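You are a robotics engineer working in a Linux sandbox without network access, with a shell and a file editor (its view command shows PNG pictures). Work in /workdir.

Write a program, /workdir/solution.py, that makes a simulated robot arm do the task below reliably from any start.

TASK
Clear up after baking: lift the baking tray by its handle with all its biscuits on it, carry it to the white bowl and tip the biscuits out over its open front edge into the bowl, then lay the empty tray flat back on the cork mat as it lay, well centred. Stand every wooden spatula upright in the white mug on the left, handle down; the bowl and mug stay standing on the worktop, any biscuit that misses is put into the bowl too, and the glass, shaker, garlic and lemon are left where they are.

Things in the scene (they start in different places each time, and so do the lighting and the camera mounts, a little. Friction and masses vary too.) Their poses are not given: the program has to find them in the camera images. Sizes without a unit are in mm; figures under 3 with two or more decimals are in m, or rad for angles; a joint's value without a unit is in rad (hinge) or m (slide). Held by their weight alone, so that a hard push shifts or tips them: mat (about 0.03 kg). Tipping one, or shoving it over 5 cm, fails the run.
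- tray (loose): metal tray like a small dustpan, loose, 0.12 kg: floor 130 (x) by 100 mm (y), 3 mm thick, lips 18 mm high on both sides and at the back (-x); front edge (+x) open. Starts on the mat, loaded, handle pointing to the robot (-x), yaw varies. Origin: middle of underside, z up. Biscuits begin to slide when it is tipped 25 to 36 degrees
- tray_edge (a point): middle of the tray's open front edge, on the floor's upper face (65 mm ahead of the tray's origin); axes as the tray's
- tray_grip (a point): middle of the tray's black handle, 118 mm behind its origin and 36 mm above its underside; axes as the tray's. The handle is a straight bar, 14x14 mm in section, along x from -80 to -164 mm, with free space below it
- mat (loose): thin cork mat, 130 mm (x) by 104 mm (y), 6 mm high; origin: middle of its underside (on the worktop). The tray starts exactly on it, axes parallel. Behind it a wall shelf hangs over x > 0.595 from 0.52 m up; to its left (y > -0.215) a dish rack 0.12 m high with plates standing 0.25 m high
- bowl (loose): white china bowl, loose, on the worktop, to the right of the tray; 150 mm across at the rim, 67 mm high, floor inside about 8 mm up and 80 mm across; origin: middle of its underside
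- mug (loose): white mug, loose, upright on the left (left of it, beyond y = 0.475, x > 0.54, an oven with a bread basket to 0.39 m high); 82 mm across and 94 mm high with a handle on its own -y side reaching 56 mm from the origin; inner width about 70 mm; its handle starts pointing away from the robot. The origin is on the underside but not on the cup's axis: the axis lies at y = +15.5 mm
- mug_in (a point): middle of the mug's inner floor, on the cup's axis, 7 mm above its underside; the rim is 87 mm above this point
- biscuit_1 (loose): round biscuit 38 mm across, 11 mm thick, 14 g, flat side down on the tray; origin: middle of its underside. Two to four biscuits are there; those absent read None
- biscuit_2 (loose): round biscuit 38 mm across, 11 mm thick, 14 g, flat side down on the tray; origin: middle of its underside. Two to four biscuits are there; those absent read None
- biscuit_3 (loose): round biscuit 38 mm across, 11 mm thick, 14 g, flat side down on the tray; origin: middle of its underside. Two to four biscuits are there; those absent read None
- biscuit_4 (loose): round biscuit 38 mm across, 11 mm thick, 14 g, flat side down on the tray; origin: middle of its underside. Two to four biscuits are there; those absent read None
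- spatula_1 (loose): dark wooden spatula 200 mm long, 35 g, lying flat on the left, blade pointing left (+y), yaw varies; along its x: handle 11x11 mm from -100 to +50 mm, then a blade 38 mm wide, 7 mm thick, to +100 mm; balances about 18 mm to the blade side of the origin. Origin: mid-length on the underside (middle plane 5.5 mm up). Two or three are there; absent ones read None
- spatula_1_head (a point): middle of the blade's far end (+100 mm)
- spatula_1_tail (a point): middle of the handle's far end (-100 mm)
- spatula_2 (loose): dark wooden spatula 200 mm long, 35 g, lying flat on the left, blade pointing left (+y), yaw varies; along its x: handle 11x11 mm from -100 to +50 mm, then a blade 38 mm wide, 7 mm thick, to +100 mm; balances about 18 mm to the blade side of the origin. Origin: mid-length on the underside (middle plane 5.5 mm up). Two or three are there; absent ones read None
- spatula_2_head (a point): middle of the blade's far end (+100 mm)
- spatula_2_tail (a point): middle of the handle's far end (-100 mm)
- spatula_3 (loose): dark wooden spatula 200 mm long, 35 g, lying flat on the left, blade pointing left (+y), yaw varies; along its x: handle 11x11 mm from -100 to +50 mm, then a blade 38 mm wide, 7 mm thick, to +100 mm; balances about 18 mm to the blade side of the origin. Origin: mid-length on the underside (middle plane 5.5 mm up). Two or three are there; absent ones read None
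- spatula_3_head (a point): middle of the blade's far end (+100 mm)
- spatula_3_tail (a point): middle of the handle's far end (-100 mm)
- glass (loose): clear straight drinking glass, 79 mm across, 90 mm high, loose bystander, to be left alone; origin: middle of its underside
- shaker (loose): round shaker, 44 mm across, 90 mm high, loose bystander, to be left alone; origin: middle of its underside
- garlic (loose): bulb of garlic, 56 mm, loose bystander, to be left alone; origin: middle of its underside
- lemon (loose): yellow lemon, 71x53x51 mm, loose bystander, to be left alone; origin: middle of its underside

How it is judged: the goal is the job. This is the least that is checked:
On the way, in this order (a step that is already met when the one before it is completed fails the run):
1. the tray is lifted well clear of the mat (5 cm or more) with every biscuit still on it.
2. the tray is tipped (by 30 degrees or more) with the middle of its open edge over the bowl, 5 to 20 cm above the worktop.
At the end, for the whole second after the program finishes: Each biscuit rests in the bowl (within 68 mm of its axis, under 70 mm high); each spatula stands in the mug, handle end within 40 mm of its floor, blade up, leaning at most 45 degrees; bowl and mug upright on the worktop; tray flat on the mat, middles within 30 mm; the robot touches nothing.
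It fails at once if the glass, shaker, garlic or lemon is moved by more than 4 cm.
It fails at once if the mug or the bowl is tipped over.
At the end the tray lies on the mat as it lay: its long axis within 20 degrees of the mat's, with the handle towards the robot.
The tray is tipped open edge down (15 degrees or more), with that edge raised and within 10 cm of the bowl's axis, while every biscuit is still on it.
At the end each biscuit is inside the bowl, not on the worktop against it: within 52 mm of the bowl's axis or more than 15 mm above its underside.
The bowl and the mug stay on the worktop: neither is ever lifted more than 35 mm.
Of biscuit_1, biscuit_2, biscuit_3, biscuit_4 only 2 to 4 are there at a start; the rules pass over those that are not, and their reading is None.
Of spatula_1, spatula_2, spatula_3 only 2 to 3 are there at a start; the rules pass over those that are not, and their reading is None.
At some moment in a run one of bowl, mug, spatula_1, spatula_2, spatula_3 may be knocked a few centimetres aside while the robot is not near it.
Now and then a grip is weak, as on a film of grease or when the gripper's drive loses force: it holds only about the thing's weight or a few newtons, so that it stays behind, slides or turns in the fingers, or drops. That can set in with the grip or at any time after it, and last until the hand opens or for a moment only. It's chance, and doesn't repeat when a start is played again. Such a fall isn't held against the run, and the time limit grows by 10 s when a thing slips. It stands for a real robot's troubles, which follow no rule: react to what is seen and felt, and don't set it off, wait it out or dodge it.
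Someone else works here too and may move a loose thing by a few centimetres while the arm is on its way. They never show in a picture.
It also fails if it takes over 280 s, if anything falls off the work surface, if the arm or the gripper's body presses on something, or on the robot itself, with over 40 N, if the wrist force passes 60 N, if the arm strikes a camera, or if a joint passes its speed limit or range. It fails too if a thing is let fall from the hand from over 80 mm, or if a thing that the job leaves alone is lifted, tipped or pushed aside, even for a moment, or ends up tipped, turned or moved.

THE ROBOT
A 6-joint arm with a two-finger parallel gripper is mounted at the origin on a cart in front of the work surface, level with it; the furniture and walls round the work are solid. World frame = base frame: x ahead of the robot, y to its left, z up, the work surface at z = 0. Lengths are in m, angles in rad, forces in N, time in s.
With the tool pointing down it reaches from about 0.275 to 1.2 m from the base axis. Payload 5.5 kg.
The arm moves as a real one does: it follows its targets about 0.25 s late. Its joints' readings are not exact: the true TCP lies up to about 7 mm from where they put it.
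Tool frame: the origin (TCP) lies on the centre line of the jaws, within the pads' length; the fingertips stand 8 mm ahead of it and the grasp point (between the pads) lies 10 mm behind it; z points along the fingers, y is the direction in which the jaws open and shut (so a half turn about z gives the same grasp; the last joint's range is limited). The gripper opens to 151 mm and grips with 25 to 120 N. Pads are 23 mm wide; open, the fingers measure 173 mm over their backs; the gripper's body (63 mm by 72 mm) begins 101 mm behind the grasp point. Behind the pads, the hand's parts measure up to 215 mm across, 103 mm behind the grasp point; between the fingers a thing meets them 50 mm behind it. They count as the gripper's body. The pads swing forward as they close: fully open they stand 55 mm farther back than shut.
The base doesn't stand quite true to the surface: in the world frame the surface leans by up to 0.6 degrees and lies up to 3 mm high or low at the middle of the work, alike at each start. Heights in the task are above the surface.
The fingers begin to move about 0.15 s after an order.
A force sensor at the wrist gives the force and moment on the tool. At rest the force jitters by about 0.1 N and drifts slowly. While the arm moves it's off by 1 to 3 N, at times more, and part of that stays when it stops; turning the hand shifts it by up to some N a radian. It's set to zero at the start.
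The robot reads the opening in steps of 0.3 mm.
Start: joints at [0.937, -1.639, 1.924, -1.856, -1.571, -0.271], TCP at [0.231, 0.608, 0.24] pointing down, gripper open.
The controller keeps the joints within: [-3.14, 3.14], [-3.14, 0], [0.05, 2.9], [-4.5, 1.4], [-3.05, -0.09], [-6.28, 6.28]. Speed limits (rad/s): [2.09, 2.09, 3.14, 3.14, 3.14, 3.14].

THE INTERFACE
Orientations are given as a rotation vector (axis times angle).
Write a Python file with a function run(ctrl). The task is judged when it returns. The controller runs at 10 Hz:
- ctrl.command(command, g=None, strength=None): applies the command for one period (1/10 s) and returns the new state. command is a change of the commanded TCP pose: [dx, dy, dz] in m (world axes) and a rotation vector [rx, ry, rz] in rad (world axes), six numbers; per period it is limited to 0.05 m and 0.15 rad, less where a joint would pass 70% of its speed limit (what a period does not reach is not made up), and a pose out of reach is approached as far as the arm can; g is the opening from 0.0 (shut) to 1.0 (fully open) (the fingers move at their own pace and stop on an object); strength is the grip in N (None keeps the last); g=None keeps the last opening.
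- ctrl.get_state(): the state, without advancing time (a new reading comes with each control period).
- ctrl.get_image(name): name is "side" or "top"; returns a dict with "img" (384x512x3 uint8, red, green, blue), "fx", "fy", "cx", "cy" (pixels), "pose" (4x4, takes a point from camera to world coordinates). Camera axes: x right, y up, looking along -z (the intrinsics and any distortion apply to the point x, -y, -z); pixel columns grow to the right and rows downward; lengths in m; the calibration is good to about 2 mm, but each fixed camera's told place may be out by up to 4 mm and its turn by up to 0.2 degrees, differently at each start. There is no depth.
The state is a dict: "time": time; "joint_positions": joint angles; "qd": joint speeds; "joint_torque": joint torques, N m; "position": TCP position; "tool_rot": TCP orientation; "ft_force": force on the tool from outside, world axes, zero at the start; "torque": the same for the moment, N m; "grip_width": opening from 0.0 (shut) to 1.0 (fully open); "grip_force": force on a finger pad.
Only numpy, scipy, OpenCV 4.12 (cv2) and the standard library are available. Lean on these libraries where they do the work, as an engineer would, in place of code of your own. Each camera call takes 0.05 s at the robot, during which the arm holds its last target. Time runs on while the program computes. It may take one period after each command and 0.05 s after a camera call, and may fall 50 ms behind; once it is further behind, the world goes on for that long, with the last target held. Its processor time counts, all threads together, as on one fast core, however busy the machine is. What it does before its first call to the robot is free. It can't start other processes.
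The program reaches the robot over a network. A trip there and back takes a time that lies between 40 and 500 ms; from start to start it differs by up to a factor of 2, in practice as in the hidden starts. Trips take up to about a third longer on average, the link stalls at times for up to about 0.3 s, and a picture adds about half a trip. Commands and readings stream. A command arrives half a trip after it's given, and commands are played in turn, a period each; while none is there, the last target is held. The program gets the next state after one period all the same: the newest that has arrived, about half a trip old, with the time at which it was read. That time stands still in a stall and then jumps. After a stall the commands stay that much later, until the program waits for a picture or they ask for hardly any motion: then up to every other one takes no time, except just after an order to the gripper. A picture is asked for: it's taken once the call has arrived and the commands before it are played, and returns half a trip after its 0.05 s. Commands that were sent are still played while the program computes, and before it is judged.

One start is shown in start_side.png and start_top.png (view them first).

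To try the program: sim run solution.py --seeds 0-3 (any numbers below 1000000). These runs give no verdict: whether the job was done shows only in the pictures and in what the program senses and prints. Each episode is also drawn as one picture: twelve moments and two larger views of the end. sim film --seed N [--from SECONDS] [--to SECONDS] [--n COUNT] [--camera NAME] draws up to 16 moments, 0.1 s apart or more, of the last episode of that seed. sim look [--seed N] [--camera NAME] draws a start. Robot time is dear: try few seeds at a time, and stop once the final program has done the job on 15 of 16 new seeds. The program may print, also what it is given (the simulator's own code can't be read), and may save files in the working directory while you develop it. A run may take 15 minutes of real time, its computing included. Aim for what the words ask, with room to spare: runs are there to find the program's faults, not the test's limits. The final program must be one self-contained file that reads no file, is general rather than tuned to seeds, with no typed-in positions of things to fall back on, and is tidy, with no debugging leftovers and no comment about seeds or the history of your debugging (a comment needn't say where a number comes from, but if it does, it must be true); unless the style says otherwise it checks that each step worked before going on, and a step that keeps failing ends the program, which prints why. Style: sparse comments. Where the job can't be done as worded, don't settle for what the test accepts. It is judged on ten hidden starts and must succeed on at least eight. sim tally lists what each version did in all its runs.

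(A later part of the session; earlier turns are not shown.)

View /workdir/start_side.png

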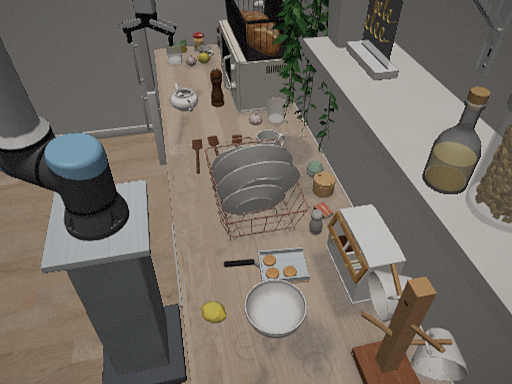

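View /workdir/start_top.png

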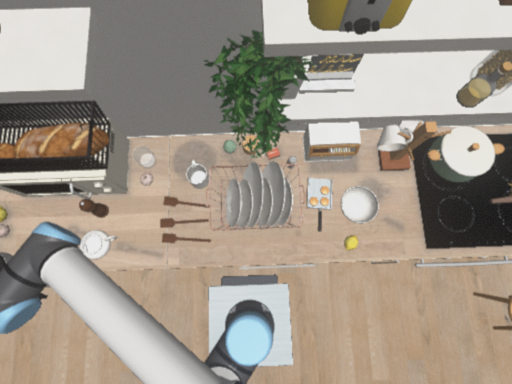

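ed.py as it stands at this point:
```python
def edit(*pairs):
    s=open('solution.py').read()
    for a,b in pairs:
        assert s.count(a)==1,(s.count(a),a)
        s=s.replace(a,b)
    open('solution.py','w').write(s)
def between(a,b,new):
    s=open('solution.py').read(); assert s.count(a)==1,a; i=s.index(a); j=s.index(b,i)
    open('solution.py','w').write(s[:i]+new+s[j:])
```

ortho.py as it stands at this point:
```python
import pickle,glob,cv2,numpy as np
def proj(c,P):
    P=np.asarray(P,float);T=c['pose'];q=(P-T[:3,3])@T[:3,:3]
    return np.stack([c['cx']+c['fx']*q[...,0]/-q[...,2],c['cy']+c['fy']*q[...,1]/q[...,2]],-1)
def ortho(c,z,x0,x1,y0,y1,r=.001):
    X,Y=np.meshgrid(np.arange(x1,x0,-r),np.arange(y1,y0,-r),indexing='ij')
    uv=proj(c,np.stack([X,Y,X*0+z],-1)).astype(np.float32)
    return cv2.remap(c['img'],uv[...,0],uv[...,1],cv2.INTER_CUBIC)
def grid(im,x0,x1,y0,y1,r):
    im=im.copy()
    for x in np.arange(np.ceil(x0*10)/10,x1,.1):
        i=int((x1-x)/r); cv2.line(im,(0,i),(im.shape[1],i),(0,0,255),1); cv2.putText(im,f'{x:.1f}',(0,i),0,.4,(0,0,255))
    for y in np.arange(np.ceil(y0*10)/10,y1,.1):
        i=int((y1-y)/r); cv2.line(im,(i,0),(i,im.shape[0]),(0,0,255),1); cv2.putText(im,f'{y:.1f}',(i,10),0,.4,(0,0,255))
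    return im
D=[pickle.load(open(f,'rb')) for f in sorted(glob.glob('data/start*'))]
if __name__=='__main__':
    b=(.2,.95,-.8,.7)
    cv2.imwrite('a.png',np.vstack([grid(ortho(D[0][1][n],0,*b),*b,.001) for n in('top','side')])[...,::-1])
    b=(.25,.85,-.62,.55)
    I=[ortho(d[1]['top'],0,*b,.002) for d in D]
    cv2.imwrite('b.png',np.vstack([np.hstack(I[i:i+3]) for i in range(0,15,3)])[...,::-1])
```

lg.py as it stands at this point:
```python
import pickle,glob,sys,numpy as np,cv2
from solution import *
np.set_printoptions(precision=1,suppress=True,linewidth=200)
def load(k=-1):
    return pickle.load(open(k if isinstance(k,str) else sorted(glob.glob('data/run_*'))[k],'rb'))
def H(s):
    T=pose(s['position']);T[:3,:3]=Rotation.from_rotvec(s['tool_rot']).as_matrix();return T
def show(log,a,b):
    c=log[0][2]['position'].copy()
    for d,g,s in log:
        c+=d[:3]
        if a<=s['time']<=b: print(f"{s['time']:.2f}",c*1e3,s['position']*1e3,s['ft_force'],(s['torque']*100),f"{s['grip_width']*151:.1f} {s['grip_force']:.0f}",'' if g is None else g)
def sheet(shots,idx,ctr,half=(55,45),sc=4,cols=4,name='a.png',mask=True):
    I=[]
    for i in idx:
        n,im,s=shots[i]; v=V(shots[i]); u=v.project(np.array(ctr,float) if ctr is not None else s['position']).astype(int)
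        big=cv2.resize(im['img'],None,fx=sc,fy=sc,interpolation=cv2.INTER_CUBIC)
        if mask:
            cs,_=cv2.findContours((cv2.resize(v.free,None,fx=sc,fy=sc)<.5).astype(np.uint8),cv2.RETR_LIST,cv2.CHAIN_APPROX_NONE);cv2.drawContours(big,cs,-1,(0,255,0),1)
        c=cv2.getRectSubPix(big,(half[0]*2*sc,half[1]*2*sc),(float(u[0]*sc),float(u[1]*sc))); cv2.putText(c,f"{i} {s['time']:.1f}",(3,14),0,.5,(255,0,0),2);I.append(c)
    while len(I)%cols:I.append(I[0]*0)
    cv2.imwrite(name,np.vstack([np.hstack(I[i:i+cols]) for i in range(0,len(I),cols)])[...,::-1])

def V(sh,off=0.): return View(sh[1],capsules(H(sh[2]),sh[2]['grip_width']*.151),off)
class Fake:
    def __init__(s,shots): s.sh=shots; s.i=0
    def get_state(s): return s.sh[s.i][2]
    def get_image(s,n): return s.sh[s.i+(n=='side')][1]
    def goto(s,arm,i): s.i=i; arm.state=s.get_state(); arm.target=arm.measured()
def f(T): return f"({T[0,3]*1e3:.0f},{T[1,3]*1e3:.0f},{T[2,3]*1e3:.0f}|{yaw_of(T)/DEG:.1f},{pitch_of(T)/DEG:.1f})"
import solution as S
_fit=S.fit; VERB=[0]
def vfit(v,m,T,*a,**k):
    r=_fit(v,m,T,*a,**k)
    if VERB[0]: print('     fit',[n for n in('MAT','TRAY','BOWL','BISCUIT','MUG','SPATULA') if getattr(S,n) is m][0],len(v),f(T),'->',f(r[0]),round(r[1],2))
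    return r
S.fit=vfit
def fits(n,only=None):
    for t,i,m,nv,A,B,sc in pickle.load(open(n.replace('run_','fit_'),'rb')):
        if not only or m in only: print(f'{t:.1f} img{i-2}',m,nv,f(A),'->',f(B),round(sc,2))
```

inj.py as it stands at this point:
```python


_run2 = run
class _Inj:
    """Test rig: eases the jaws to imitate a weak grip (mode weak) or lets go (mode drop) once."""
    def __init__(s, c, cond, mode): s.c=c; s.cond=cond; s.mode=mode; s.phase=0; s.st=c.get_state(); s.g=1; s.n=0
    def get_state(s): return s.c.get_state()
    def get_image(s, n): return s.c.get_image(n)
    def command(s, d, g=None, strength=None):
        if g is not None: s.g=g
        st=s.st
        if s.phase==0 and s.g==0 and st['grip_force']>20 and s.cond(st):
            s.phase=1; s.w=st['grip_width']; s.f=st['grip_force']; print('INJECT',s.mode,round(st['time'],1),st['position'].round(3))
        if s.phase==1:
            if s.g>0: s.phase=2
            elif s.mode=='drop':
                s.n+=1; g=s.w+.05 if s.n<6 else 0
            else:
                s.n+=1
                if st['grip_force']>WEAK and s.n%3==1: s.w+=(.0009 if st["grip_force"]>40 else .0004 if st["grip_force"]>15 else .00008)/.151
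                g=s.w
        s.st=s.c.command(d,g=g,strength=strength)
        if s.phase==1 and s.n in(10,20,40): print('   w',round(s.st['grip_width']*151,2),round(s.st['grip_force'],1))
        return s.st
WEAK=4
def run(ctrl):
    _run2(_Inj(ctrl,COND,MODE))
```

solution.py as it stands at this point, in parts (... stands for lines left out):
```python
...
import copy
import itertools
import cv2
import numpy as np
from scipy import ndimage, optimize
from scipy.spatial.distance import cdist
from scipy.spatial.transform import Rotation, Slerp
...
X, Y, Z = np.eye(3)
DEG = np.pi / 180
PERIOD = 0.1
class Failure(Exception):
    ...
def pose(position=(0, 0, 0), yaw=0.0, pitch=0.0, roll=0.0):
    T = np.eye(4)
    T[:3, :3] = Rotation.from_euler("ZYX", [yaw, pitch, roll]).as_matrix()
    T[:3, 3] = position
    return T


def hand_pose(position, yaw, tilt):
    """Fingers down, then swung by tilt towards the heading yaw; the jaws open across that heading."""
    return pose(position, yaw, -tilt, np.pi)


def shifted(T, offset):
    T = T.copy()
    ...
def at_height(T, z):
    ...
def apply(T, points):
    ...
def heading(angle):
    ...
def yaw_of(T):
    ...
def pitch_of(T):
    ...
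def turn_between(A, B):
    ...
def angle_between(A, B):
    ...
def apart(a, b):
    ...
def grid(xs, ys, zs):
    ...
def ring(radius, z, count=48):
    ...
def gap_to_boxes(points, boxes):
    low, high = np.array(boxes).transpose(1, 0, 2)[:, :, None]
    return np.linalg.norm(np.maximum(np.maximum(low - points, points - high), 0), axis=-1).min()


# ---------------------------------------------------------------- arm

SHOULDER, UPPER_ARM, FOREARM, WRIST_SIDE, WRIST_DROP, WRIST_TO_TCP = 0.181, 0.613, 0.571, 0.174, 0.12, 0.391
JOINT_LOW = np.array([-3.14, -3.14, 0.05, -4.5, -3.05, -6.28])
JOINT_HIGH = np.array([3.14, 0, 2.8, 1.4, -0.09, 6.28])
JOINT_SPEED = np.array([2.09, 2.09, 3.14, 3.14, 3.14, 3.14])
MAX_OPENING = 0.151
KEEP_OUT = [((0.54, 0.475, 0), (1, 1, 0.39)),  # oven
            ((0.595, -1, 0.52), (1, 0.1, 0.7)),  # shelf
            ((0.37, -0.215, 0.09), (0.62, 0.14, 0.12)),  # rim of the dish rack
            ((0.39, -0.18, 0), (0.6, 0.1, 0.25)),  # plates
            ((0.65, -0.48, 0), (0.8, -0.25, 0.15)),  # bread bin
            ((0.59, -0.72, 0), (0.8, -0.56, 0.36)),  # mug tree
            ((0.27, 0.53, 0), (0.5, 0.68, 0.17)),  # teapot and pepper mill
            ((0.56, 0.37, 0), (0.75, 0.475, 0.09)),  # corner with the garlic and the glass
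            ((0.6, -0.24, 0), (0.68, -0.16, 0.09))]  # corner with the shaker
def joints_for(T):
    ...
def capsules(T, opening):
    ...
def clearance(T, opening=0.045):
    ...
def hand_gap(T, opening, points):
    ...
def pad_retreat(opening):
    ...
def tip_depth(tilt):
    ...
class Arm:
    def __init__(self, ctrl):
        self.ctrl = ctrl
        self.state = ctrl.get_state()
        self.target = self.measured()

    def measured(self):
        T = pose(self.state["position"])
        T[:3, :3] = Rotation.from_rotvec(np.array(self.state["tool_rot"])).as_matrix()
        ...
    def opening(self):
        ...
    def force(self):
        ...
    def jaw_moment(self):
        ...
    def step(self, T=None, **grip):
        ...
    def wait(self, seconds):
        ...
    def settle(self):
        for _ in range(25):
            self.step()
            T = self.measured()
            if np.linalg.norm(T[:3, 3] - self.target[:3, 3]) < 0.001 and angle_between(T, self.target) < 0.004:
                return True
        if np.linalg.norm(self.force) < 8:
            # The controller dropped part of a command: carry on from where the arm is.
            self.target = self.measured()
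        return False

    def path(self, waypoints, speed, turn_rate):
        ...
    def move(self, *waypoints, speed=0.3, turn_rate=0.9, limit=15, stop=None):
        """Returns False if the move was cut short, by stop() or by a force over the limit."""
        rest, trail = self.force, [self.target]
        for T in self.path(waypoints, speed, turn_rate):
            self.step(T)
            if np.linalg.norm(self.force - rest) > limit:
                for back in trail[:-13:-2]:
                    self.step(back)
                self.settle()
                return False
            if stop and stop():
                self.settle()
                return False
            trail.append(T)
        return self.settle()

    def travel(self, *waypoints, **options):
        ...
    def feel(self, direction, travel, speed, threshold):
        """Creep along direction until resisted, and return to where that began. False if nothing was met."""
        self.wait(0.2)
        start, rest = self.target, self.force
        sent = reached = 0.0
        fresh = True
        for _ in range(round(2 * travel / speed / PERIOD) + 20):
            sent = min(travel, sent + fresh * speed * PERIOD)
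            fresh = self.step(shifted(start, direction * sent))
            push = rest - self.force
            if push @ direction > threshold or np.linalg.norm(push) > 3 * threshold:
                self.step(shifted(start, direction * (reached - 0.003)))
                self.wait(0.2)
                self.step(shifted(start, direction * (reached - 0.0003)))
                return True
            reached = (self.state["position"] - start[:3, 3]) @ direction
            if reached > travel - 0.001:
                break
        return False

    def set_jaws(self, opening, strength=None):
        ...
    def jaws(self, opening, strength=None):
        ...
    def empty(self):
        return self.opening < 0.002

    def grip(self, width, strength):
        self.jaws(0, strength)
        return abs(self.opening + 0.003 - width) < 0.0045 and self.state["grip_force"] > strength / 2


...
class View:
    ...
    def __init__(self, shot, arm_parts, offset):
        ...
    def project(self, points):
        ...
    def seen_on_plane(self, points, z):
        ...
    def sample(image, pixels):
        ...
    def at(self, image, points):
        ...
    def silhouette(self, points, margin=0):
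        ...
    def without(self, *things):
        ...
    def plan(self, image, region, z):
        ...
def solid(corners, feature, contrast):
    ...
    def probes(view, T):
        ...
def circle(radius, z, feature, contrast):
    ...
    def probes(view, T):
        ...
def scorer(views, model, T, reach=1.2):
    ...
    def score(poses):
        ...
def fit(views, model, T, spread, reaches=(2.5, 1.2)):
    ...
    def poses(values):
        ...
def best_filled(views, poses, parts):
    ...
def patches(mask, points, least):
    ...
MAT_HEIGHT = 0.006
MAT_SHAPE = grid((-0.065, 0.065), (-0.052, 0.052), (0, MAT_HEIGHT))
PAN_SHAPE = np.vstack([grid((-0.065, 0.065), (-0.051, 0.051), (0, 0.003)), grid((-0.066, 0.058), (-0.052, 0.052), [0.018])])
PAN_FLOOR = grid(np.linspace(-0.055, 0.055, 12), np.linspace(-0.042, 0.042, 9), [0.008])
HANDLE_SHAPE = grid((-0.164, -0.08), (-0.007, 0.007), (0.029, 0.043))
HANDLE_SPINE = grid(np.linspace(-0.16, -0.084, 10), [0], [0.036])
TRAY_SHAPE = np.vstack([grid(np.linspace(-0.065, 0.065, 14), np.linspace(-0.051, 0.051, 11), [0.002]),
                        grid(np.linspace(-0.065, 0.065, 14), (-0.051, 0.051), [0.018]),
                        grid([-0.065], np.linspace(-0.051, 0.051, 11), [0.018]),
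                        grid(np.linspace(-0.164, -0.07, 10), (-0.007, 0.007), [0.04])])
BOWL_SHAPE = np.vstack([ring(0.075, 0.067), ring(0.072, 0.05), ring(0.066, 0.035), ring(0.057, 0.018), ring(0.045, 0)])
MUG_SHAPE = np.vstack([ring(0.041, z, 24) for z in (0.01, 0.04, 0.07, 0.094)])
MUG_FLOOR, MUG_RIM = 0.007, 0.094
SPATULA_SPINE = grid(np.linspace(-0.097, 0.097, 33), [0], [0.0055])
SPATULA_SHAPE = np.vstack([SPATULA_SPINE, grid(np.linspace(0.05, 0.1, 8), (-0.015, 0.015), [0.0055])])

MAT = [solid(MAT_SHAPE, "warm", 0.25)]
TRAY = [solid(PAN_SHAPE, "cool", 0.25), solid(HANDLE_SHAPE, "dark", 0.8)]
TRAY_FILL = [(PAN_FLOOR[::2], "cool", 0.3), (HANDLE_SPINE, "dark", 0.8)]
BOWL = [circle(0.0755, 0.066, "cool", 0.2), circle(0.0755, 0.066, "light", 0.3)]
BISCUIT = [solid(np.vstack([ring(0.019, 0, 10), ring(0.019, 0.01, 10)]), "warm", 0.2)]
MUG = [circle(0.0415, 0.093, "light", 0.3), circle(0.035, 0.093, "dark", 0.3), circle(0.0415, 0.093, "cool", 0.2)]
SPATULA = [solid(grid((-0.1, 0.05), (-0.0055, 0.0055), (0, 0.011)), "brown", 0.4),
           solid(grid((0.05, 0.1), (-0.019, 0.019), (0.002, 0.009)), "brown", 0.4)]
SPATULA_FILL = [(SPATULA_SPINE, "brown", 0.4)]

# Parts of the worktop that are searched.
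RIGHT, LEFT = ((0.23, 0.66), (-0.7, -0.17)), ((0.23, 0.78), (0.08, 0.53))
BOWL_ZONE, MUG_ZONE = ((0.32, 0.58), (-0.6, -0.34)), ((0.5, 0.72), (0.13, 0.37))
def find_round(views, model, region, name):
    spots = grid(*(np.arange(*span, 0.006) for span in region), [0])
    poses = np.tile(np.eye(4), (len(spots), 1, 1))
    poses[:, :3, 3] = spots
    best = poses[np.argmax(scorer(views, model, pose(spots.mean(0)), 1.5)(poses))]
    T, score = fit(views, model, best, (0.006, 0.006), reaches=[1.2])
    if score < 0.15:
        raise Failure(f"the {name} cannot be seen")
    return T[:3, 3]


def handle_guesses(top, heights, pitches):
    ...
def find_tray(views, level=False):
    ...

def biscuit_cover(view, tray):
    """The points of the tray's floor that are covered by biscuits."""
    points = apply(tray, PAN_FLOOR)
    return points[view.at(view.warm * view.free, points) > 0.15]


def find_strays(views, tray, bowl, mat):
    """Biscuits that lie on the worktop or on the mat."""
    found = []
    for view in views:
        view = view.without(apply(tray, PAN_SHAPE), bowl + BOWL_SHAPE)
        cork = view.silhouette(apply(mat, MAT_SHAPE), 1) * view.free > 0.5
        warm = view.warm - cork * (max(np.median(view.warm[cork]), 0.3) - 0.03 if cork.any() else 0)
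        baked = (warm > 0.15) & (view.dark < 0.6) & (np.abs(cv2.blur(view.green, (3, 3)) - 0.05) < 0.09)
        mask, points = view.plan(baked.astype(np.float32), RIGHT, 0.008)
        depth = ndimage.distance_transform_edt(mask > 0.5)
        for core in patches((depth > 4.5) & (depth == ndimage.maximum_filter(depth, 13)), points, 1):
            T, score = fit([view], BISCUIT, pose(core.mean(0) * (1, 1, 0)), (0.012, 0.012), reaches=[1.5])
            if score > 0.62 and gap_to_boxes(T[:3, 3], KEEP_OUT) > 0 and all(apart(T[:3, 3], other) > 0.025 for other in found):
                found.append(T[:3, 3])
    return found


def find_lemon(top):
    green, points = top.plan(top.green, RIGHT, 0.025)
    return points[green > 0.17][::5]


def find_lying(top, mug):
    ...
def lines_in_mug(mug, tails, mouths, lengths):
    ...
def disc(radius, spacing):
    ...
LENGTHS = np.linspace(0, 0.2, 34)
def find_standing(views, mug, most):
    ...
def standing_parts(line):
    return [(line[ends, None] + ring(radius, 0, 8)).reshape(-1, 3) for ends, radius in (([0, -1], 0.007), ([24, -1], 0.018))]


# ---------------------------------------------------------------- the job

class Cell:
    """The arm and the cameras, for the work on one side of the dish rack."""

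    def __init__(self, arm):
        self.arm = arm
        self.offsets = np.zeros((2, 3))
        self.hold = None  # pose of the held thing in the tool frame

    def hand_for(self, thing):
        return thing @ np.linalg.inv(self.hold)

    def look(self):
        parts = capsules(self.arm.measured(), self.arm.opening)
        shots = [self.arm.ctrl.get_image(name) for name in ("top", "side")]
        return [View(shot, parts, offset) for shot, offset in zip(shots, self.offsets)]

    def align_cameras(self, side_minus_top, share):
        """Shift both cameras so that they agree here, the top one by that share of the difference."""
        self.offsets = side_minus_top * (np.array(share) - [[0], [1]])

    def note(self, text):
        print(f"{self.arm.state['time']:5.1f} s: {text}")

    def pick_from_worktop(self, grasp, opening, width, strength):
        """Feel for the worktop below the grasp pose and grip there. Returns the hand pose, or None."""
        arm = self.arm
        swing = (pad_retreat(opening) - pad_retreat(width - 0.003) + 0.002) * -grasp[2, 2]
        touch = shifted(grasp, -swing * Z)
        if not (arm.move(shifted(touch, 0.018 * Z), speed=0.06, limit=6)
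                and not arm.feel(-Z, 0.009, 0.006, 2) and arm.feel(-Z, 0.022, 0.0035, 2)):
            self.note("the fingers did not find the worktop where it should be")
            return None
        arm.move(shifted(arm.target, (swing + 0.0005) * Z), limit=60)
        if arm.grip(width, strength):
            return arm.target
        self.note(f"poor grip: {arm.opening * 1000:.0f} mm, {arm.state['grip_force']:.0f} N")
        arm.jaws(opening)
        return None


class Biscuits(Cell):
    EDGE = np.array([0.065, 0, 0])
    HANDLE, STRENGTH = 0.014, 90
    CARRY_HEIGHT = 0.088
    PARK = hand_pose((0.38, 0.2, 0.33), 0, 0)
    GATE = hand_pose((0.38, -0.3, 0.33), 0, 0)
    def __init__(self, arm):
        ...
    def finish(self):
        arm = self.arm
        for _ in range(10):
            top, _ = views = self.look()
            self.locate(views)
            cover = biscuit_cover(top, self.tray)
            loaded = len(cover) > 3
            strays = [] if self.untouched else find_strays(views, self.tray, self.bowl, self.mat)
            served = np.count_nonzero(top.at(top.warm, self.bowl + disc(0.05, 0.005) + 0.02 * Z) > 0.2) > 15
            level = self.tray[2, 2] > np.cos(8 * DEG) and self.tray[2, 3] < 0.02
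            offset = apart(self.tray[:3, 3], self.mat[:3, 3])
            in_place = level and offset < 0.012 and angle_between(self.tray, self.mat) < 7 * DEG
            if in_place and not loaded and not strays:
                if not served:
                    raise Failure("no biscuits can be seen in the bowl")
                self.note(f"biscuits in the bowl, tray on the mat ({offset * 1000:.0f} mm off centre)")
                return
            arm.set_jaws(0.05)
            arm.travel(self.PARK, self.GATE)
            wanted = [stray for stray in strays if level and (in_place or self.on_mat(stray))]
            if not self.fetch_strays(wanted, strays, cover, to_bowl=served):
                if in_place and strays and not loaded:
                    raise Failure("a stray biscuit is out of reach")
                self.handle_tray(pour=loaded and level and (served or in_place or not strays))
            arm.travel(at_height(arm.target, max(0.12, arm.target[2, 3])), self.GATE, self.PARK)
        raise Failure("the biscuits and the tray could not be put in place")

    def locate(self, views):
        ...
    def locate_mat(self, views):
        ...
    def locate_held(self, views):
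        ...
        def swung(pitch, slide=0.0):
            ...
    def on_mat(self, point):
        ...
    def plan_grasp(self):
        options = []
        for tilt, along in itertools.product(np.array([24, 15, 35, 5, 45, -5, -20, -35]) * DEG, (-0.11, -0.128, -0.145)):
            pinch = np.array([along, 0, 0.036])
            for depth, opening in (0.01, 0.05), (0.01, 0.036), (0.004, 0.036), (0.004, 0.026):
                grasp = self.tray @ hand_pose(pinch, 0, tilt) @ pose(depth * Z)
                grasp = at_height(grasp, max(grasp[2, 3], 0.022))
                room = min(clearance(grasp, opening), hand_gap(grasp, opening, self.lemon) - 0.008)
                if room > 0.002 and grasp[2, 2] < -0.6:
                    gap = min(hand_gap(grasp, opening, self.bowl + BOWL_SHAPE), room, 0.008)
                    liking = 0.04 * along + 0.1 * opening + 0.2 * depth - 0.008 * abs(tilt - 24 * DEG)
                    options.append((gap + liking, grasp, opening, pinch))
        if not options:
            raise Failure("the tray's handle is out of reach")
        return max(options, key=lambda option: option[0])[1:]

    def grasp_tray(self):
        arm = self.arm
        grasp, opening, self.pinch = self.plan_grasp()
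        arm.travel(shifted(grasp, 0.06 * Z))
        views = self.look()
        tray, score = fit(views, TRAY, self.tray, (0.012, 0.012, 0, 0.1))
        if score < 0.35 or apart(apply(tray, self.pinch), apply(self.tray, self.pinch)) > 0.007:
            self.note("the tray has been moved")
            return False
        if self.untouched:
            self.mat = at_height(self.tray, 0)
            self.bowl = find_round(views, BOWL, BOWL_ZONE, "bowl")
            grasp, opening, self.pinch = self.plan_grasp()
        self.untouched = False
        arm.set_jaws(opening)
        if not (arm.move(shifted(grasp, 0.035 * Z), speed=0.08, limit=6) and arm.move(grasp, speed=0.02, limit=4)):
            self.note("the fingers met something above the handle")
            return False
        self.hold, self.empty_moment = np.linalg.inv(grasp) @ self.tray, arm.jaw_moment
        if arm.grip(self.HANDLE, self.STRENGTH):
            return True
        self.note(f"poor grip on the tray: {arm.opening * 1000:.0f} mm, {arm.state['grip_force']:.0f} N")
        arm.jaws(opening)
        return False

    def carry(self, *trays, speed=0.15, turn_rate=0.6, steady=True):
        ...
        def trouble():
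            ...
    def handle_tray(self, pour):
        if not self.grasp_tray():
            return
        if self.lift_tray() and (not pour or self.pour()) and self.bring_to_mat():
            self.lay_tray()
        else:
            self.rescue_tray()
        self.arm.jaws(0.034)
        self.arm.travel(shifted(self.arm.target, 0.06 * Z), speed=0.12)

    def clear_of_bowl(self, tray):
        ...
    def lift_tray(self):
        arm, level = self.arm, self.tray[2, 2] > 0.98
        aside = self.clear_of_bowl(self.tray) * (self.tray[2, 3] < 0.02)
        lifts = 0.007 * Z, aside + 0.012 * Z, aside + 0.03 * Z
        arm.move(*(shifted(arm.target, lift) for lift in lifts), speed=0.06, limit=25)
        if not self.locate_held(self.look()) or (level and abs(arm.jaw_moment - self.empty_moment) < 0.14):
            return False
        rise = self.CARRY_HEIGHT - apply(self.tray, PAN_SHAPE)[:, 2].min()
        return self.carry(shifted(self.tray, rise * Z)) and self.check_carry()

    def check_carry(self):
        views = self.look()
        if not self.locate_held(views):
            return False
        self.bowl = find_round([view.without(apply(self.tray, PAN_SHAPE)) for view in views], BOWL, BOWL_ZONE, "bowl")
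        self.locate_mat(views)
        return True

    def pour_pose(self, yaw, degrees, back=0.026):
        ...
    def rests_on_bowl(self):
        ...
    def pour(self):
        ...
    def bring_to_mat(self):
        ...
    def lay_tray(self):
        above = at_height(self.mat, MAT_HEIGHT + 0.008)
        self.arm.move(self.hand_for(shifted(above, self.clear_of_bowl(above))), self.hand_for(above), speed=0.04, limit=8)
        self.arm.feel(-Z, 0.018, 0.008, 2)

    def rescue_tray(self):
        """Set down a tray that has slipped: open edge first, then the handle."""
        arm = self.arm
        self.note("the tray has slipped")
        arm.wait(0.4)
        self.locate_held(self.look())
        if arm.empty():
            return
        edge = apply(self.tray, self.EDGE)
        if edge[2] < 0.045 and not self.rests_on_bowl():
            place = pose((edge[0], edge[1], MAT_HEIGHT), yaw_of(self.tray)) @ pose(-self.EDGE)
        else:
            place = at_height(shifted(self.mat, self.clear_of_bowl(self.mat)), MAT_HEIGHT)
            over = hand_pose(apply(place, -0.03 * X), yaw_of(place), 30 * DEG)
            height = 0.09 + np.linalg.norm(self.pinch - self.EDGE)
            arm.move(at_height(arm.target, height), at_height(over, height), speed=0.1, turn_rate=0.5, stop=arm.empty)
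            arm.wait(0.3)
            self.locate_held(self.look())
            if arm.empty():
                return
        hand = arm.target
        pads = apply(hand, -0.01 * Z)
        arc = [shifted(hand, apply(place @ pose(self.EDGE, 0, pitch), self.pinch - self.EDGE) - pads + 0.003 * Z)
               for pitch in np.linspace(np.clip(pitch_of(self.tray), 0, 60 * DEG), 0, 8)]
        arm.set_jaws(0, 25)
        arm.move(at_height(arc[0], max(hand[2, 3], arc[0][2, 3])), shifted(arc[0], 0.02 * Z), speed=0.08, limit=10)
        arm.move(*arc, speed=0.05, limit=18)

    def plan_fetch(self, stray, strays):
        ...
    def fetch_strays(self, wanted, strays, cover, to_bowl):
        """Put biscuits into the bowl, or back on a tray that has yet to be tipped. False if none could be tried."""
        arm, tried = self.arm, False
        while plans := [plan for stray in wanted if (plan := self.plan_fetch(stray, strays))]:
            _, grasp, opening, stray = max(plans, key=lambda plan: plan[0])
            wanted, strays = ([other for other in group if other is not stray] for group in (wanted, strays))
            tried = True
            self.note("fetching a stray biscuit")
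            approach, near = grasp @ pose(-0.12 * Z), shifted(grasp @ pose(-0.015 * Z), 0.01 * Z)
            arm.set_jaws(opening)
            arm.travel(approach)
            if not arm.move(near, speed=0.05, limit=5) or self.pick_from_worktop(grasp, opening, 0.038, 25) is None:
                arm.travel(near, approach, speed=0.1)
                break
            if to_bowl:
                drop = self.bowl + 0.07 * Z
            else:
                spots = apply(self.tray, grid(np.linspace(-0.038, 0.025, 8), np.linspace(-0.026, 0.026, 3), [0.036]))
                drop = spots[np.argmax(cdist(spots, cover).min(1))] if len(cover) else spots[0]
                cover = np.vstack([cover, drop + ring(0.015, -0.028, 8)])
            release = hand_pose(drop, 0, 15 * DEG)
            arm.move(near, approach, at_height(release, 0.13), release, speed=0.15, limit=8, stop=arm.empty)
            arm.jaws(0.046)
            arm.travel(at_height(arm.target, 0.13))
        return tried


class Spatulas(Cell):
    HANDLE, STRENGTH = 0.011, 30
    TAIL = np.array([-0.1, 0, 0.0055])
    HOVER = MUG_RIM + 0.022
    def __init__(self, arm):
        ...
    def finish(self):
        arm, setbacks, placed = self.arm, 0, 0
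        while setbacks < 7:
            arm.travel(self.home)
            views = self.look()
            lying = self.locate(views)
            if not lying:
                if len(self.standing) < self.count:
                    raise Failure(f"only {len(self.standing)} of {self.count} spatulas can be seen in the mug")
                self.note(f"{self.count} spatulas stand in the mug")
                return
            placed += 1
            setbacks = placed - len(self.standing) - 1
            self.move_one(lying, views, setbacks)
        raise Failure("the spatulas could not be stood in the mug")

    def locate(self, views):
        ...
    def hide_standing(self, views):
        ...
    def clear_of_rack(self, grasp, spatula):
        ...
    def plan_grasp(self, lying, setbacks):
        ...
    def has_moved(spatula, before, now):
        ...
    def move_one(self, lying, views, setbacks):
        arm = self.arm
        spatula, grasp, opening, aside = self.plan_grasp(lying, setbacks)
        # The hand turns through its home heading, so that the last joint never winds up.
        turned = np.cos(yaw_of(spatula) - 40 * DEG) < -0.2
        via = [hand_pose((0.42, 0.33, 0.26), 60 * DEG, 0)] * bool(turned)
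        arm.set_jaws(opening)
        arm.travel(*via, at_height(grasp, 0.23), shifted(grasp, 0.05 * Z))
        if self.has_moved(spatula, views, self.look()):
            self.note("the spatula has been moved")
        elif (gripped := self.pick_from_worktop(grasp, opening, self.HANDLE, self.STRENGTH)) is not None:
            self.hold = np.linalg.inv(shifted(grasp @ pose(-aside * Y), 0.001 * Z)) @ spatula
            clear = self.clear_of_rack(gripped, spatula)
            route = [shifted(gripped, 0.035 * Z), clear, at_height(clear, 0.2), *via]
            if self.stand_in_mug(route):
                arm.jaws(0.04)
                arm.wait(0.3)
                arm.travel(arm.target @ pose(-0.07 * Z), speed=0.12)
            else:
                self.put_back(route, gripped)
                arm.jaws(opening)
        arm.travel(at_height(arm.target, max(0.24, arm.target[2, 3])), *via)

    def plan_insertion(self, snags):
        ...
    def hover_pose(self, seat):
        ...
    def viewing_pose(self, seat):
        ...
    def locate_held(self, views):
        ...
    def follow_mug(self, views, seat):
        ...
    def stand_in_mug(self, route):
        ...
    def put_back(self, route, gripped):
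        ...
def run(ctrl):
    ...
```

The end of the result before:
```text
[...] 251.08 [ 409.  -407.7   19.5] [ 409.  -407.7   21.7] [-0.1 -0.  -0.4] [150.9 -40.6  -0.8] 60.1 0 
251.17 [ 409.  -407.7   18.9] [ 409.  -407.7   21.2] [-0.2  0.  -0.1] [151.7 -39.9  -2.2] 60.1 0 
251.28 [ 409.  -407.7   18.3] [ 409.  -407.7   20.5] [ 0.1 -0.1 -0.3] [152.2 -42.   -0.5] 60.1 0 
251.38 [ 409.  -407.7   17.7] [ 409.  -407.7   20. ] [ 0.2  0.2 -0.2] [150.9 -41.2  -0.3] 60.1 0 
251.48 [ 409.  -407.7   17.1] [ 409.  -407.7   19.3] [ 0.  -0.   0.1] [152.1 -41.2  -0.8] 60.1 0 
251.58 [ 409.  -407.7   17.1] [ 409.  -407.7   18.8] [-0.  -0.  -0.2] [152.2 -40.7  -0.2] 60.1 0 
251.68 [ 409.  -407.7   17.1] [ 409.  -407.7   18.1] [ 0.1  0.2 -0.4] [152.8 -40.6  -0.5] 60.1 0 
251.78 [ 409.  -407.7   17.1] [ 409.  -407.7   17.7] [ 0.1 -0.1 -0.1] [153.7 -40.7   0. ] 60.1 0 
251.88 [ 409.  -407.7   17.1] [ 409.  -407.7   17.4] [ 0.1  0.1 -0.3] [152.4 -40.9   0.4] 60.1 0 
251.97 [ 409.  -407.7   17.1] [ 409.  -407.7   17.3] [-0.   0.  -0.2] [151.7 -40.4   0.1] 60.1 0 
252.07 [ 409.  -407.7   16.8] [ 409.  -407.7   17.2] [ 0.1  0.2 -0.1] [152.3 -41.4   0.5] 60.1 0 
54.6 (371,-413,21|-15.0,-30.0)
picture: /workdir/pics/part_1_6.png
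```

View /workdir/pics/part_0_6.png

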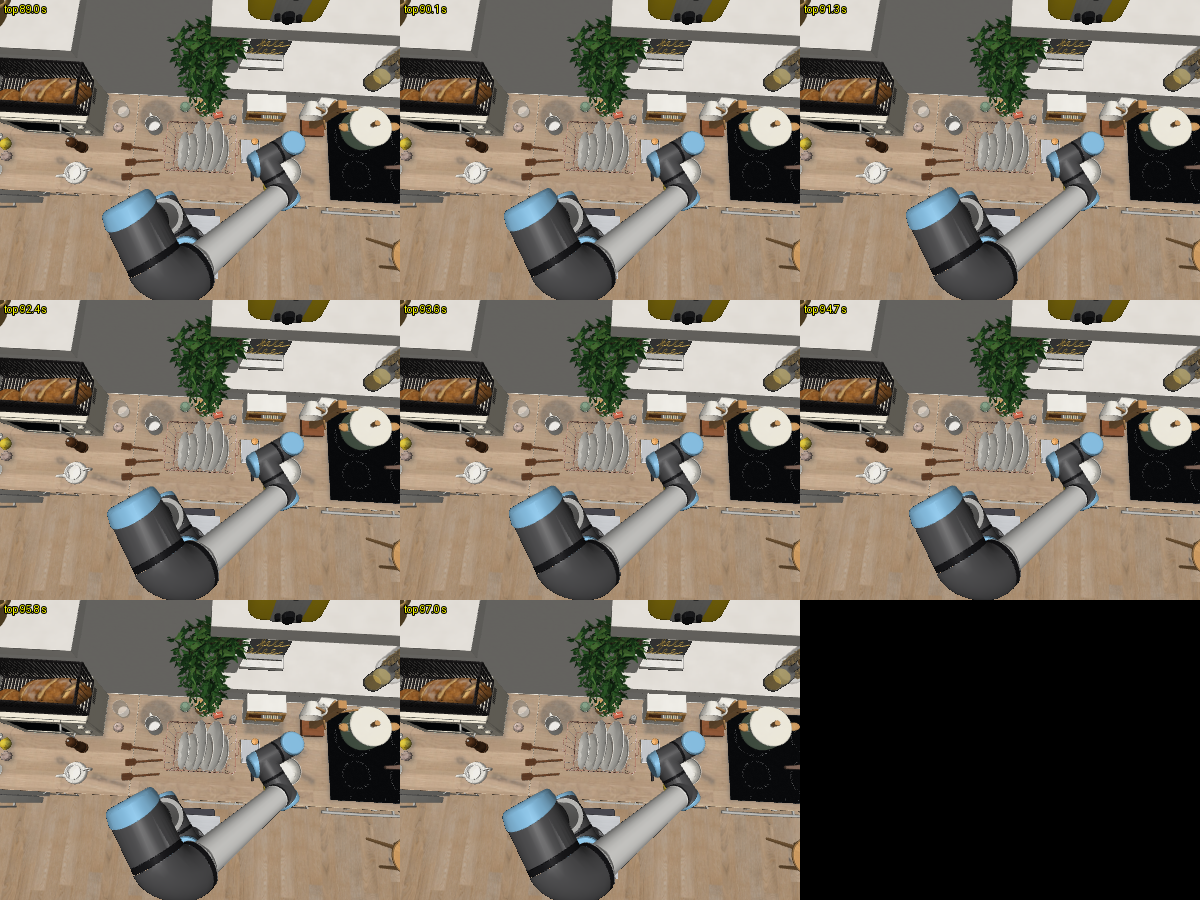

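```bash
cd /workdir; python3 - <<'E'
from ed import *
edit(("JOINT_HIGH = np.array([3.14, 0, 2.8,","JOINT_HIGH = np.array([3.14, 0, 2.86,"),
("""            ((0.37, -0.215, 0.09), (0.62, 0.14, 0.12)),  # rim of the dish rack""","""            ((0.355, -0.218, 0), (0.62, 0.14, 0.125)),  # dish rack"""),
("""        self.target = self.measured()

    def measured(self):
        T = pose(self.state["position"])
""","""        self.trim = np.zeros(3)
        self.shut = 0.0
        self.target = self.measured()

    def set_trim(self, trim):
        \"\"\"From now on, take the TCP to lie this far from its reading.\"\"\"
        self.target = shifted(self.target, trim - self.trim)
        self.trim = trim

    def measured(self):
        T = pose(self.state["position"] + self.trim)
"""),
("""reached = (self.state["position"] - start[:3, 3]) @ direction""","reached = (self.measured() - start)[:3, 3] @ direction"),
("            if np.linalg.norm(self.force - rest) > limit:","            if min(np.linalg.norm(self.force - rest), np.linalg.norm(self.force)) > limit:"),
("return self.opening < 0.002","return self.opening < self.shut + 0.002"),
("        self.jaws(0, strength)\n","        # The pads swing forward as they close, so they are not sent much past the thing's width.\n        self.shut = max(0.0, width - 0.012)\n        self.jaws(self.shut, strength)\n"),
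("arm.set_jaws(0, 25)","arm.set_jaws(arm.shut, 25)"),
("        arm.move(shifted(arm.target, (swing + 0.0005) * Z), limit=60)","        arm.move(shifted(arm.target, (swing + 0.0005) * Z), limit=np.inf)"),
("    CARRY_HEIGHT = 0.088\n","    CARRY_HEIGHT = 0.088\n    TRIM = np.array([0.001, 0.004, -0.007])  # measured error of the arm's reading on this side\n"),
("""        arm = self.arm
        for _ in range(10):
            top, _ = views""","""        arm = self.arm
        arm.set_trim(self.TRIM)
        for _ in range(10):
            top, _ = views"""),
("        arm, setbacks, placed = self.arm, 0, 0\n","        arm, setbacks, placed = self.arm, 0, 0\n        arm.set_trim(np.zeros(3))\n"),
("""            for depth, opening in (0.01, 0.05), (0.01, 0.036), (0.004, 0.036), (0.004, 0.026):
                grasp = self.tray @ hand_pose(pinch, 0, tilt) @ pose(depth * Z)
                grasp = at_height(grasp, max(grasp[2, 3], 0.022))
                room = min(clearance(grasp, opening), hand_gap(grasp, opening, self.lemon) - 0.008)
                if room > 0.002 and grasp[2, 2] < -0.6:
                    gap = min(hand_gap(grasp, opening, self.bowl + BOWL_SHAPE), room, 0.008)
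                    liking = 0.04 * along + 0.1 * opening + 0.2 * depth - 0.008 * abs(tilt - 24 * DEG)
""","""            grasp = self.tray @ hand_pose(pinch, 0, tilt) @ pose(0.01 * Z)
            grasp = at_height(grasp, max(grasp[2, 3], 0.022))
            for opening in 0.044, 0.034, 0.024:
                room = min(clearance(grasp, opening), clearance(shifted(grasp, 0.06 * Z), opening),
                           hand_gap(grasp, opening, self.lemon) - 0.008)
                if room > 0 and grasp[2, 2] < -0.6:
                    gap = min(hand_gap(grasp, opening, self.bowl + BOWL_SHAPE), 0.008) + min(room, 0.01)
                    liking = 0.1 * along + 0.25 * opening - 0.015 * abs(tilt - 24 * DEG)
"""),
("""        arm.travel(shifted(grasp, 0.06 * Z))
        views""","""        arm.set_jaws(opening)
        arm.travel(shifted(grasp, 0.06 * Z))
        views"""),
("            arm.set_jaws(0.05)\n","            arm.set_jaws(0.044)\n"),
("self.arm.jaws(0.034)","self.arm.jaws(0.03)"),
("""        above = at_height(self.mat, MAT_HEIGHT + 0.008)
        self.arm.move(self.hand_for(shifted(above, self.clear_of_bowl(above))), self.hand_for(above), speed=0.04, limit=8)
        self.arm.feel(-Z, 0.018, 0.008, 2)""","""        above = at_height(self.mat, MAT_HEIGHT + 0.007)
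        self.arm.move(self.hand_for(shifted(above, self.clear_of_bowl(above))), self.hand_for(above), speed=0.03, limit=6)
        self.arm.feel(-Z, 0.016, 0.004, 2)"""),
("""        if self.lift_tray() and (not pour or self.pour()) and self.bring_to_mat():
            self.lay_tray()
""","""        grasp = self.arm.target
        if not self.lift_tray():
            self.note("the tray has slipped: lowering it again")
            self.arm.move(shifted(grasp, 0.012 * Z), speed=0.12)
            self.arm.move(shifted(grasp, 0.002 * Z), speed=0.03)
        elif (not pour or self.pour()) and self.bring_to_mat():
            self.lay_tray()
"""),
("""        if not self.locate_held(self.look()) or (level and abs(arm.jaw_moment - self.empty_moment) < 0.14):
            return False
        rise = self.CARRY_HEIGHT - apply(self.tray, PAN_SHAPE)[:, 2].min()
        return self.carry(shifted(self.tray, rise * Z)) and self.check_carry()
""","""        if not self.check_carry() or (level and abs(arm.jaw_moment - self.empty_moment) < 0.14):
            return False
        if arm.state["grip_force"] < self.STRENGTH / 3:
            return False
        rise = self.CARRY_HEIGHT - apply(self.tray, PAN_SHAPE)[:, 2].min()
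        return self.carry(shifted(self.tray, rise * Z)) and arm.state["grip_force"] > self.STRENGTH / 3
"""),
('BISCUIT = [solid(np.vstack([ring(0.019, 0, 10), ring(0.019, 0.01, 10)]), "warm", 0.2)]','BISCUIT = [solid(np.vstack([ring(0.019, 0, 10), ring(0.019, 0.01, 10)]), "warm", 0.15)]'),
("""    spots = grid(*(np.arange(*span, 0.006) for span in region), [0])
    poses = np.tile(np.eye(4), (len(spots), 1, 1))
    poses[:, :3, 3] = spots
""","""    spots = grid(*(np.arange(*span, 0.006) for span in region), [0])
    poses = poses_at(spots)
"""),
("def hand_pose(","""def poses_at(positions):
    poses = np.tile(np.eye(4), (len(positions), 1, 1))
    poses[:, :3, 3] = positions
    return poses


def hand_pose("""),
)
between("def find_strays","def find_lemon",'''def find_strays(views, tray, bowl):
    """Biscuits that lie on the worktop or on the mat."""
    sightings = []
    for view in views:
        view = view.without(apply(tray, PAN_SHAPE), bowl + BOWL_SHAPE)
        baked = (view.warm > 0.25) & (view.dark < 0.6) & (np.abs(cv2.blur(view.green, (3, 3)) - 0.05) < 0.1)
        mask, points = view.plan(baked.astype(np.float32), RIGHT, 0.008)
        spots = points[ndimage.distance_transform_edt(mask > 0.5) > 3] * (1, 1, 0)
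        scores = scorer([view], BISCUIT, pose(bowl), 1.5)(poses_at(spots)) if len(spots) else np.zeros(0)
        while scores.max(initial=0) > 0.55:
            best = spots[np.argmax(scores)]
            if DBG: print('     ',best*1e3,scores.max().round(2))
            scores[apart(spots, best) < 0.028] = 0
            if gap_to_boxes(best, KEEP_OUT) > 0:
                sightings.append(best)
    found = []
    for spot in sightings:
        if all(apart(spot, other) > 0.025 for other in found):
            found.append(np.mean([other for other in sightings if apart(spot, other) < 0.012], 0))
    return found


''')
edit(("find_strays(views, self.tray, self.bowl, self.mat)","find_strays(views, self.tray, self.bowl)"),("LENGTHS = ","DBG=0\nLENGTHS = "))
E
cat > t6.py <<'E'
from lg import *
import time
S.DBG=1
for n in sorted(glob.glob('data/run_*'))[3:]:
    log,sh=load(n);c=Fake(sh);arm=Arm(c);B=Biscuits(arm);print(n)
    for i in range(6,len(sh),2):
        if np.linalg.norm(sh[i][2]['position']-(.38,.2,.33))<.02:
            c.goto(arm,i);v=B.look();B.locate(v);t=time.time();st=find_strays(v,B.tray,B.bowl);t=time.time()-t
            g,o,p=B.plan_grasp()
            print('  ',i,f(B.tray),len(biscuit_cover(v[0],B.tray)),np.array(st)[...,:2].tolist() and (np.array(st)[:,:2]*1e3).round().tolist(),round(t,2),'grasp',round(-pitch_of(g)/DEG),o,p[0])
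from ortho import D
for s,d,_ in D:
    c=Fake([('top',d['top'],s),('side',d['side'],s)]);arm=Arm(c);B=Biscuits(arm);v=B.look();B.locate(v);t=time.time();g,o,p=B.plan_grasp()
    print(f(B.tray),len(biscuit_cover(v[0],B.tray)),find_strays(v,B.tray,B.bowl),round(-pitch_of(g)/DEG),o,p[0],round(clearance(shifted(g,.06*Z),o)*1e3),round(time.time()-t,2))
E
python3 t6.py
```

```text
data/run_1799221252889.pkl
   20 (482,-306,6|-4.3,-0.0) 0 [] 0.03 grasp 24 0.044 -0.11
data/run_1799221260128.pkl
   20 (494,-295,6|6.7,-0.0) 0 [] 0.01 grasp 24 0.044 -0.11
data/run_1799221271755.pkl
   20 (503,-311,6|-7.0,-0.0) 0 [] 0.02 grasp 24 0.044 -0.11
data/run_1799221344594.pkl
   20 (466,-316,6|2.1,-0.0) 0 [] 0.02 grasp 24 0.044 -0.11
data/run_1799221667189.pkl
   24 (541,-306,6|-3.5,-0.0) 0 [] 0.02 grasp 24 0.044 -0.11
data/run_1799221685495.pkl
data/run_1799221722643.pkl
      [ 372. -414.    0.] 1.0
      [ 406. -388.    0.] 1.0
      [ 378. -344.    0.] 0.98
      [ 576. -274.    0.] 0.57
      [ 380. -346.    0.] 0.99
   18 (462,-307,6|-6.9,-0.0) 0 [[372.0, -414.0], [406.0, -388.0], [379.0, -345.0], [576.0, -274.0]] 0.03 grasp 24 0.044 -0.11
      [ 406. -388.    0.] 1.0
      [ 378. -344.    0.] 0.98
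      [ 616. -606.    0.] 0.57
      [ 574. -272.    0.] 0.56
      [ 380. -346.    0.] 0.99
   20 (461,-311,6|-6.5,-0.0) 8 [[406.0, -388.0], [379.0, -345.0], [574.0, -272.0]] 0.03 grasp 24 0.044 -0.11
      [ 406. -388.    0.] 1.0
      [ 380. -344.    0.] 0.99
      [ 478. -258.    0.] 0.59
      [ 380. -346.    0.] 0.99
   22 (465,-320,6|-10.6,-0.0) 7 [[406.0, -388.0], [380.0, -345.0], [478.0, -258.0]] 0.03 grasp 24 0.044 -0.11
data/run_1799221738807.pkl
      [ 618. -600.    0.] 0.57
      [ 620. -592.    0.] 0.57
   20 (494,-297,6|-2.7,-0.0) 0 [] 0.03 grasp 24 0.044 -0.11
   30 (514,-298,6|-3.6,-0.0) 0 [] 0.02 grasp 24 0.044 -0.11
data/run_1799221955061.pkl
      [ 558. -324.    0.] 0.77
      [ 578. -272.    0.] 0.72
      [ 566. -276.    0.] 0.8
      [ 554. -320.    0.] 0.72
   14 (468,-295,1|-3.8,-4.1) 6 [[556.0, -322.0], [578.0, -272.0]] 0.02 grasp 9 0.044 -0.145
data/run_1799222056665.pkl
data/run_1799222137147.pkl
      [ 618. -602.    0.] 0.55
   12 (508,-288,6|-2.7,-0.0) 32 [] 0.02 grasp 24 0.044 -0.11
   16 (509,-284,6|-2.9,-0.0) 31 [] 0.02 grasp 24 0.034 -0.11
   32 (515,-298,6|-2.4,-0.0) 0 [] 0.02 grasp 24 0.044 -0.11
data/run_1799222413672.pkl
      [ 440. -366.    0.] 0.95
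      [ 410. -404.    0.] 0.88
      [ 438. -360.    0.] 0.57
   16 (355,-335,6|-38.3,-0.0) 5 [[439.0, -363.0], [410.0, -404.0]] 0.03 grasp 15 0.044 -0.11
      [ 446. -380.    0.] 0.91
      [ 410. -406.    0.] 0.77
   18 (355,-335,6|-38.2,-0.0) 5 [[446.0, -380.0], [410.0, -406.0]] 0.03 grasp 15 0.044 -0.11
      [ 448. -380.    0.] 0.9
      [ 412. -404.    0.] 0.88
   28 (503,-304,6|3.2,-0.0) 6 [[448.0, -380.0], [412.0, -404.0]] 0.03 grasp 24 0.044 -0.11
      [ 448. -380.    0.] 0.89
      [ 412. -404.    0.] 0.89
   30 (503,-304,6|3.6,-0.0) 7 [[448.0, -380.0], [412.0, -404.0]] 0.02 grasp 24 0.044 -0.11
      [ 446. -380.    0.] 0.85
      [ 410. -404.    0.] 0.84
   32 (504,-304,6|4.3,-0.0) 7 [[446.0, -380.0], [410.0, -404.0]] 0.02 grasp 24 0.044 -0.11
      [ 410. -408.    0.] 0.95
      [ 442. -378.    0.] 0.93
   34 (507,-303,6|4.4,-0.0) 7 [[410.0, -408.0], [442.0, -378.0]] 0.02 grasp 24 0.044 -0.11
      [ 440. -374.    0.] 0.96
      [ 410. -408.    0.] 0.95
   36 (506,-302,6|2.4,-0.0) 7 [[440.0, -374.0], [410.0, -408.0]] 0.02 grasp 24 0.044 -0.11
(505,-310,6|-6.7,-0.0) 22 [] 24 0.044 -0.11 24 0.14
(496,-294,6|6.3,-0.0) 30 [] 24 0.044 -0.11 36 0.16
(524,-303,6|-5.4,-0.0) 23 [] 24 0.044 -0.11 20 0.14
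      [ 618. -600.    0.] 0.59
(516,-298,6|-2.5,-0.0) 34 [] 24 0.044 -0.11 21 0.15
(468,-314,6|1.3,-0.0) 19 [] 24 0.044 -0.11 46 0.14
      [ 628. -700.    0.] 0.59
(482,-306,6|-5.3,-0.0) 32 [] 24 0.044 -0.11 23 0.14
(501,-307,6|-1.5,-0.0) 24 [] 24 0.044 -0.11 32 0.14
(504,-296,6|-3.5,-0.0) 24 [] 24 0.044 -0.11 17 0.14
      [ 620. -610.    0.] 0.59
      [ 622. -692.    0.] 0.57
(484,-298,6|4.2,-0.0) 17 [] 24 0.044 -0.11 35 0.15
      [ 620. -606.    0.] 0.58
(522,-308,6|4.2,-0.0) 31 [] 24 0.044 -0.11 46 0.15
(527,-307,6|-4.6,-0.0) 13 [] 24 0.044 -0.11 25 0.13
      [ 616. -600.    0.] 0.61
(477,-294,6|-4.1,-0.0) 29 [] 24 0.044 -0.11 13 0.14
      [ 618. -602.    0.] 0.56
(527,-295,6|-5.6,-0.0) 33 [] 24 0.044 -0.11 12 0.13
(518,-306,6|5.3,-0.0) 14 [] 24 0.044 -0.11 46 0.14
(524,-297,6|-3.1,-0.0) 32 [] 24 0.044 -0.11 19 0.13
(509,-297,6|-5.9,-0.0) 29 [] 24 0.044 -0.11 13 0.14
```

```bash
cd /workdir; python3 - <<'E'
from ed import *
edit(("DBG=0\n",""),("            if DBG: print('     ',best*1e3,scores.max().round(2))\n",""),
("scores.max(initial=0) > 0.55","scores.max(initial=0) > 0.66"),("len(cover) > 3","len(cover) > 2"),
("""            self.note("the tray has slipped: lowering it again")
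            self.arm.move(shifted(grasp, 0.012 * Z), speed=0.12)
            self.arm.move(shifted(grasp, 0.002 * Z), speed=0.03)
""","""            self.lower_again(grasp)
"""),
("""    def check_carry(self):""","""    def lower_again(self, grasp):
        arm = self.arm
        self.note("the tray has slipped during the lift")
        arm.set_jaws(arm.shut, 25)
        for height, speed in (0.03, 0.15), (0.002, 0.02):
            if arm.empty() or not arm.move(shifted(grasp, height * Z), speed=speed, limit=8, stop=arm.empty):
                return

    def check_carry(self):"""),
("""                arm.travel(arm.target @ pose(-0.07 * Z), speed=0.12)
""","""                arm.travel(arm.target @ pose(-0.07 * Z), speed=0.15)
"""),
("""        arm.travel(at_height(arm.target, max(0.24, arm.target[2, 3])), *via)
""","""        arm.travel(at_height(arm.target, max(0.24, arm.target[2, 3])), *via, self.home)
"""),
("""        while setbacks < 7:
            arm.travel(self.home)
""","""        arm.travel(self.home)
        while setbacks < 7:
"""))
E
sed -i 's/if g is not None: s.g=g/if g is not None: s.g=g*(g>.05)/; s/g=s.w+.05 if s.n<6 else 0/g=s.w+.05 if s.n<6 else 0.0/' inj.py
. ./mk.sh
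mk ta.py tray weak "st['position'][2]>.04"; mk tb.py tray drop "st['position'][2]>.18"; mk tc.py tray weak "st['position'][2]>.06"; mk sa.py spat drop "st['position'][2]>.05"
(sim run ta.py --seeds 4 > oa 2>&1 & sim run tb.py --seeds 7 > ob 2>&1 & sim run tc.py --seeds 9 >oc 2>&1 & sim run sa.py --seeds 8 > od 2>&1; wait); cat oa ob oc od
```

```text
seed 4: ran (66.82 s, 1.97 s of it while the program computed)
  peaks (forces smoothed over 0.04 s; joint_speed as a share of its limit): {'wrist_N': 9.64, 'joint_speed': 0.39}
  printed:
    INJECT weak 12.8 [ 0.418 -0.298  0.04 ]
       w 11.73 44.3
     14.3 s: the tray has slipped during the lift
       w 13.13 16.9
       w 13.97 2.6
     46.7 s: tray tipped
     64.8 s: biscuits in the bowl, tray on the mat (1 mm off centre)
    data/run_1799222765163.pkl
seed 4 drawn, picture: /workdir/pics/film_51_4.png
1 run
seed 7: ran (129.02 s, 2.88 s of it while the program computed)
  peaks (forces smoothed over 0.04 s; joint_speed as a share of its limit): {'wrist_N': 15.97, 'joint_speed': 0.39}; upsets: ['spatula_1 knocked at 27.1 s']
  printed:
    INJECT drop 22.1 [ 0.321 -0.328  0.181]
       w 0.0 0.0
     23.6 s: the tray has slipped
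     62.3 s: fetching a stray biscuit
    108.4 s: tray tipped
    127.0 s: biscuits in the bowl, tray on the mat (1 mm off centre)
    data/run_1799222913576.pkl
seed 7 drawn, picture: /workdir/pics/film_50_7.png
1 run
seed 9: ran (70.63 s, 2.22 s of it while the program computed)
  peaks (forces smoothed over 0.04 s; joint_speed as a share of its limit): {'wrist_N': 9.3, 'joint_speed': 0.39}; upsets: ['bowl was moved 22 mm at 7.4 s', 'spatula_3 knocked at 35.2 s']
  printed:
    INJECT weak 14.2 [ 0.415 -0.32   0.062]
       w 11.73 44.5
     16.5 s: the tray has slipped during the lift
       w 13.13 16.8
       w 13.97 2.5
     49.7 s: tray tipped
     68.7 s: biscuits in the bowl, tray on the mat (1 mm off centre)
    data/run_1799222793244.pkl
seed 9 drawn, picture: /workdir/pics/film_52_9.png
1 run
seed 8: ran (85.23 s, 1.89 s of it while the program computed)
  peaks (forces smoothed over 0.04 s; joint_speed as a share of its limit): {'wrist_N': 17.96, 'joint_speed': 0.25}; upsets: ['spatula_3 knocked at 15.3 s']
  printed:
    INJECT drop 14.6 [0.412 0.271 0.056]
       w 0.0 0.0
     16.3 s: the spatula has dropped
     83.3 s: 2 spatulas stand in the mug
    data/run_1799222798749.pkl
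seed 8 drawn, picture: /workdir/pics/film_53_8.png
1 run
```

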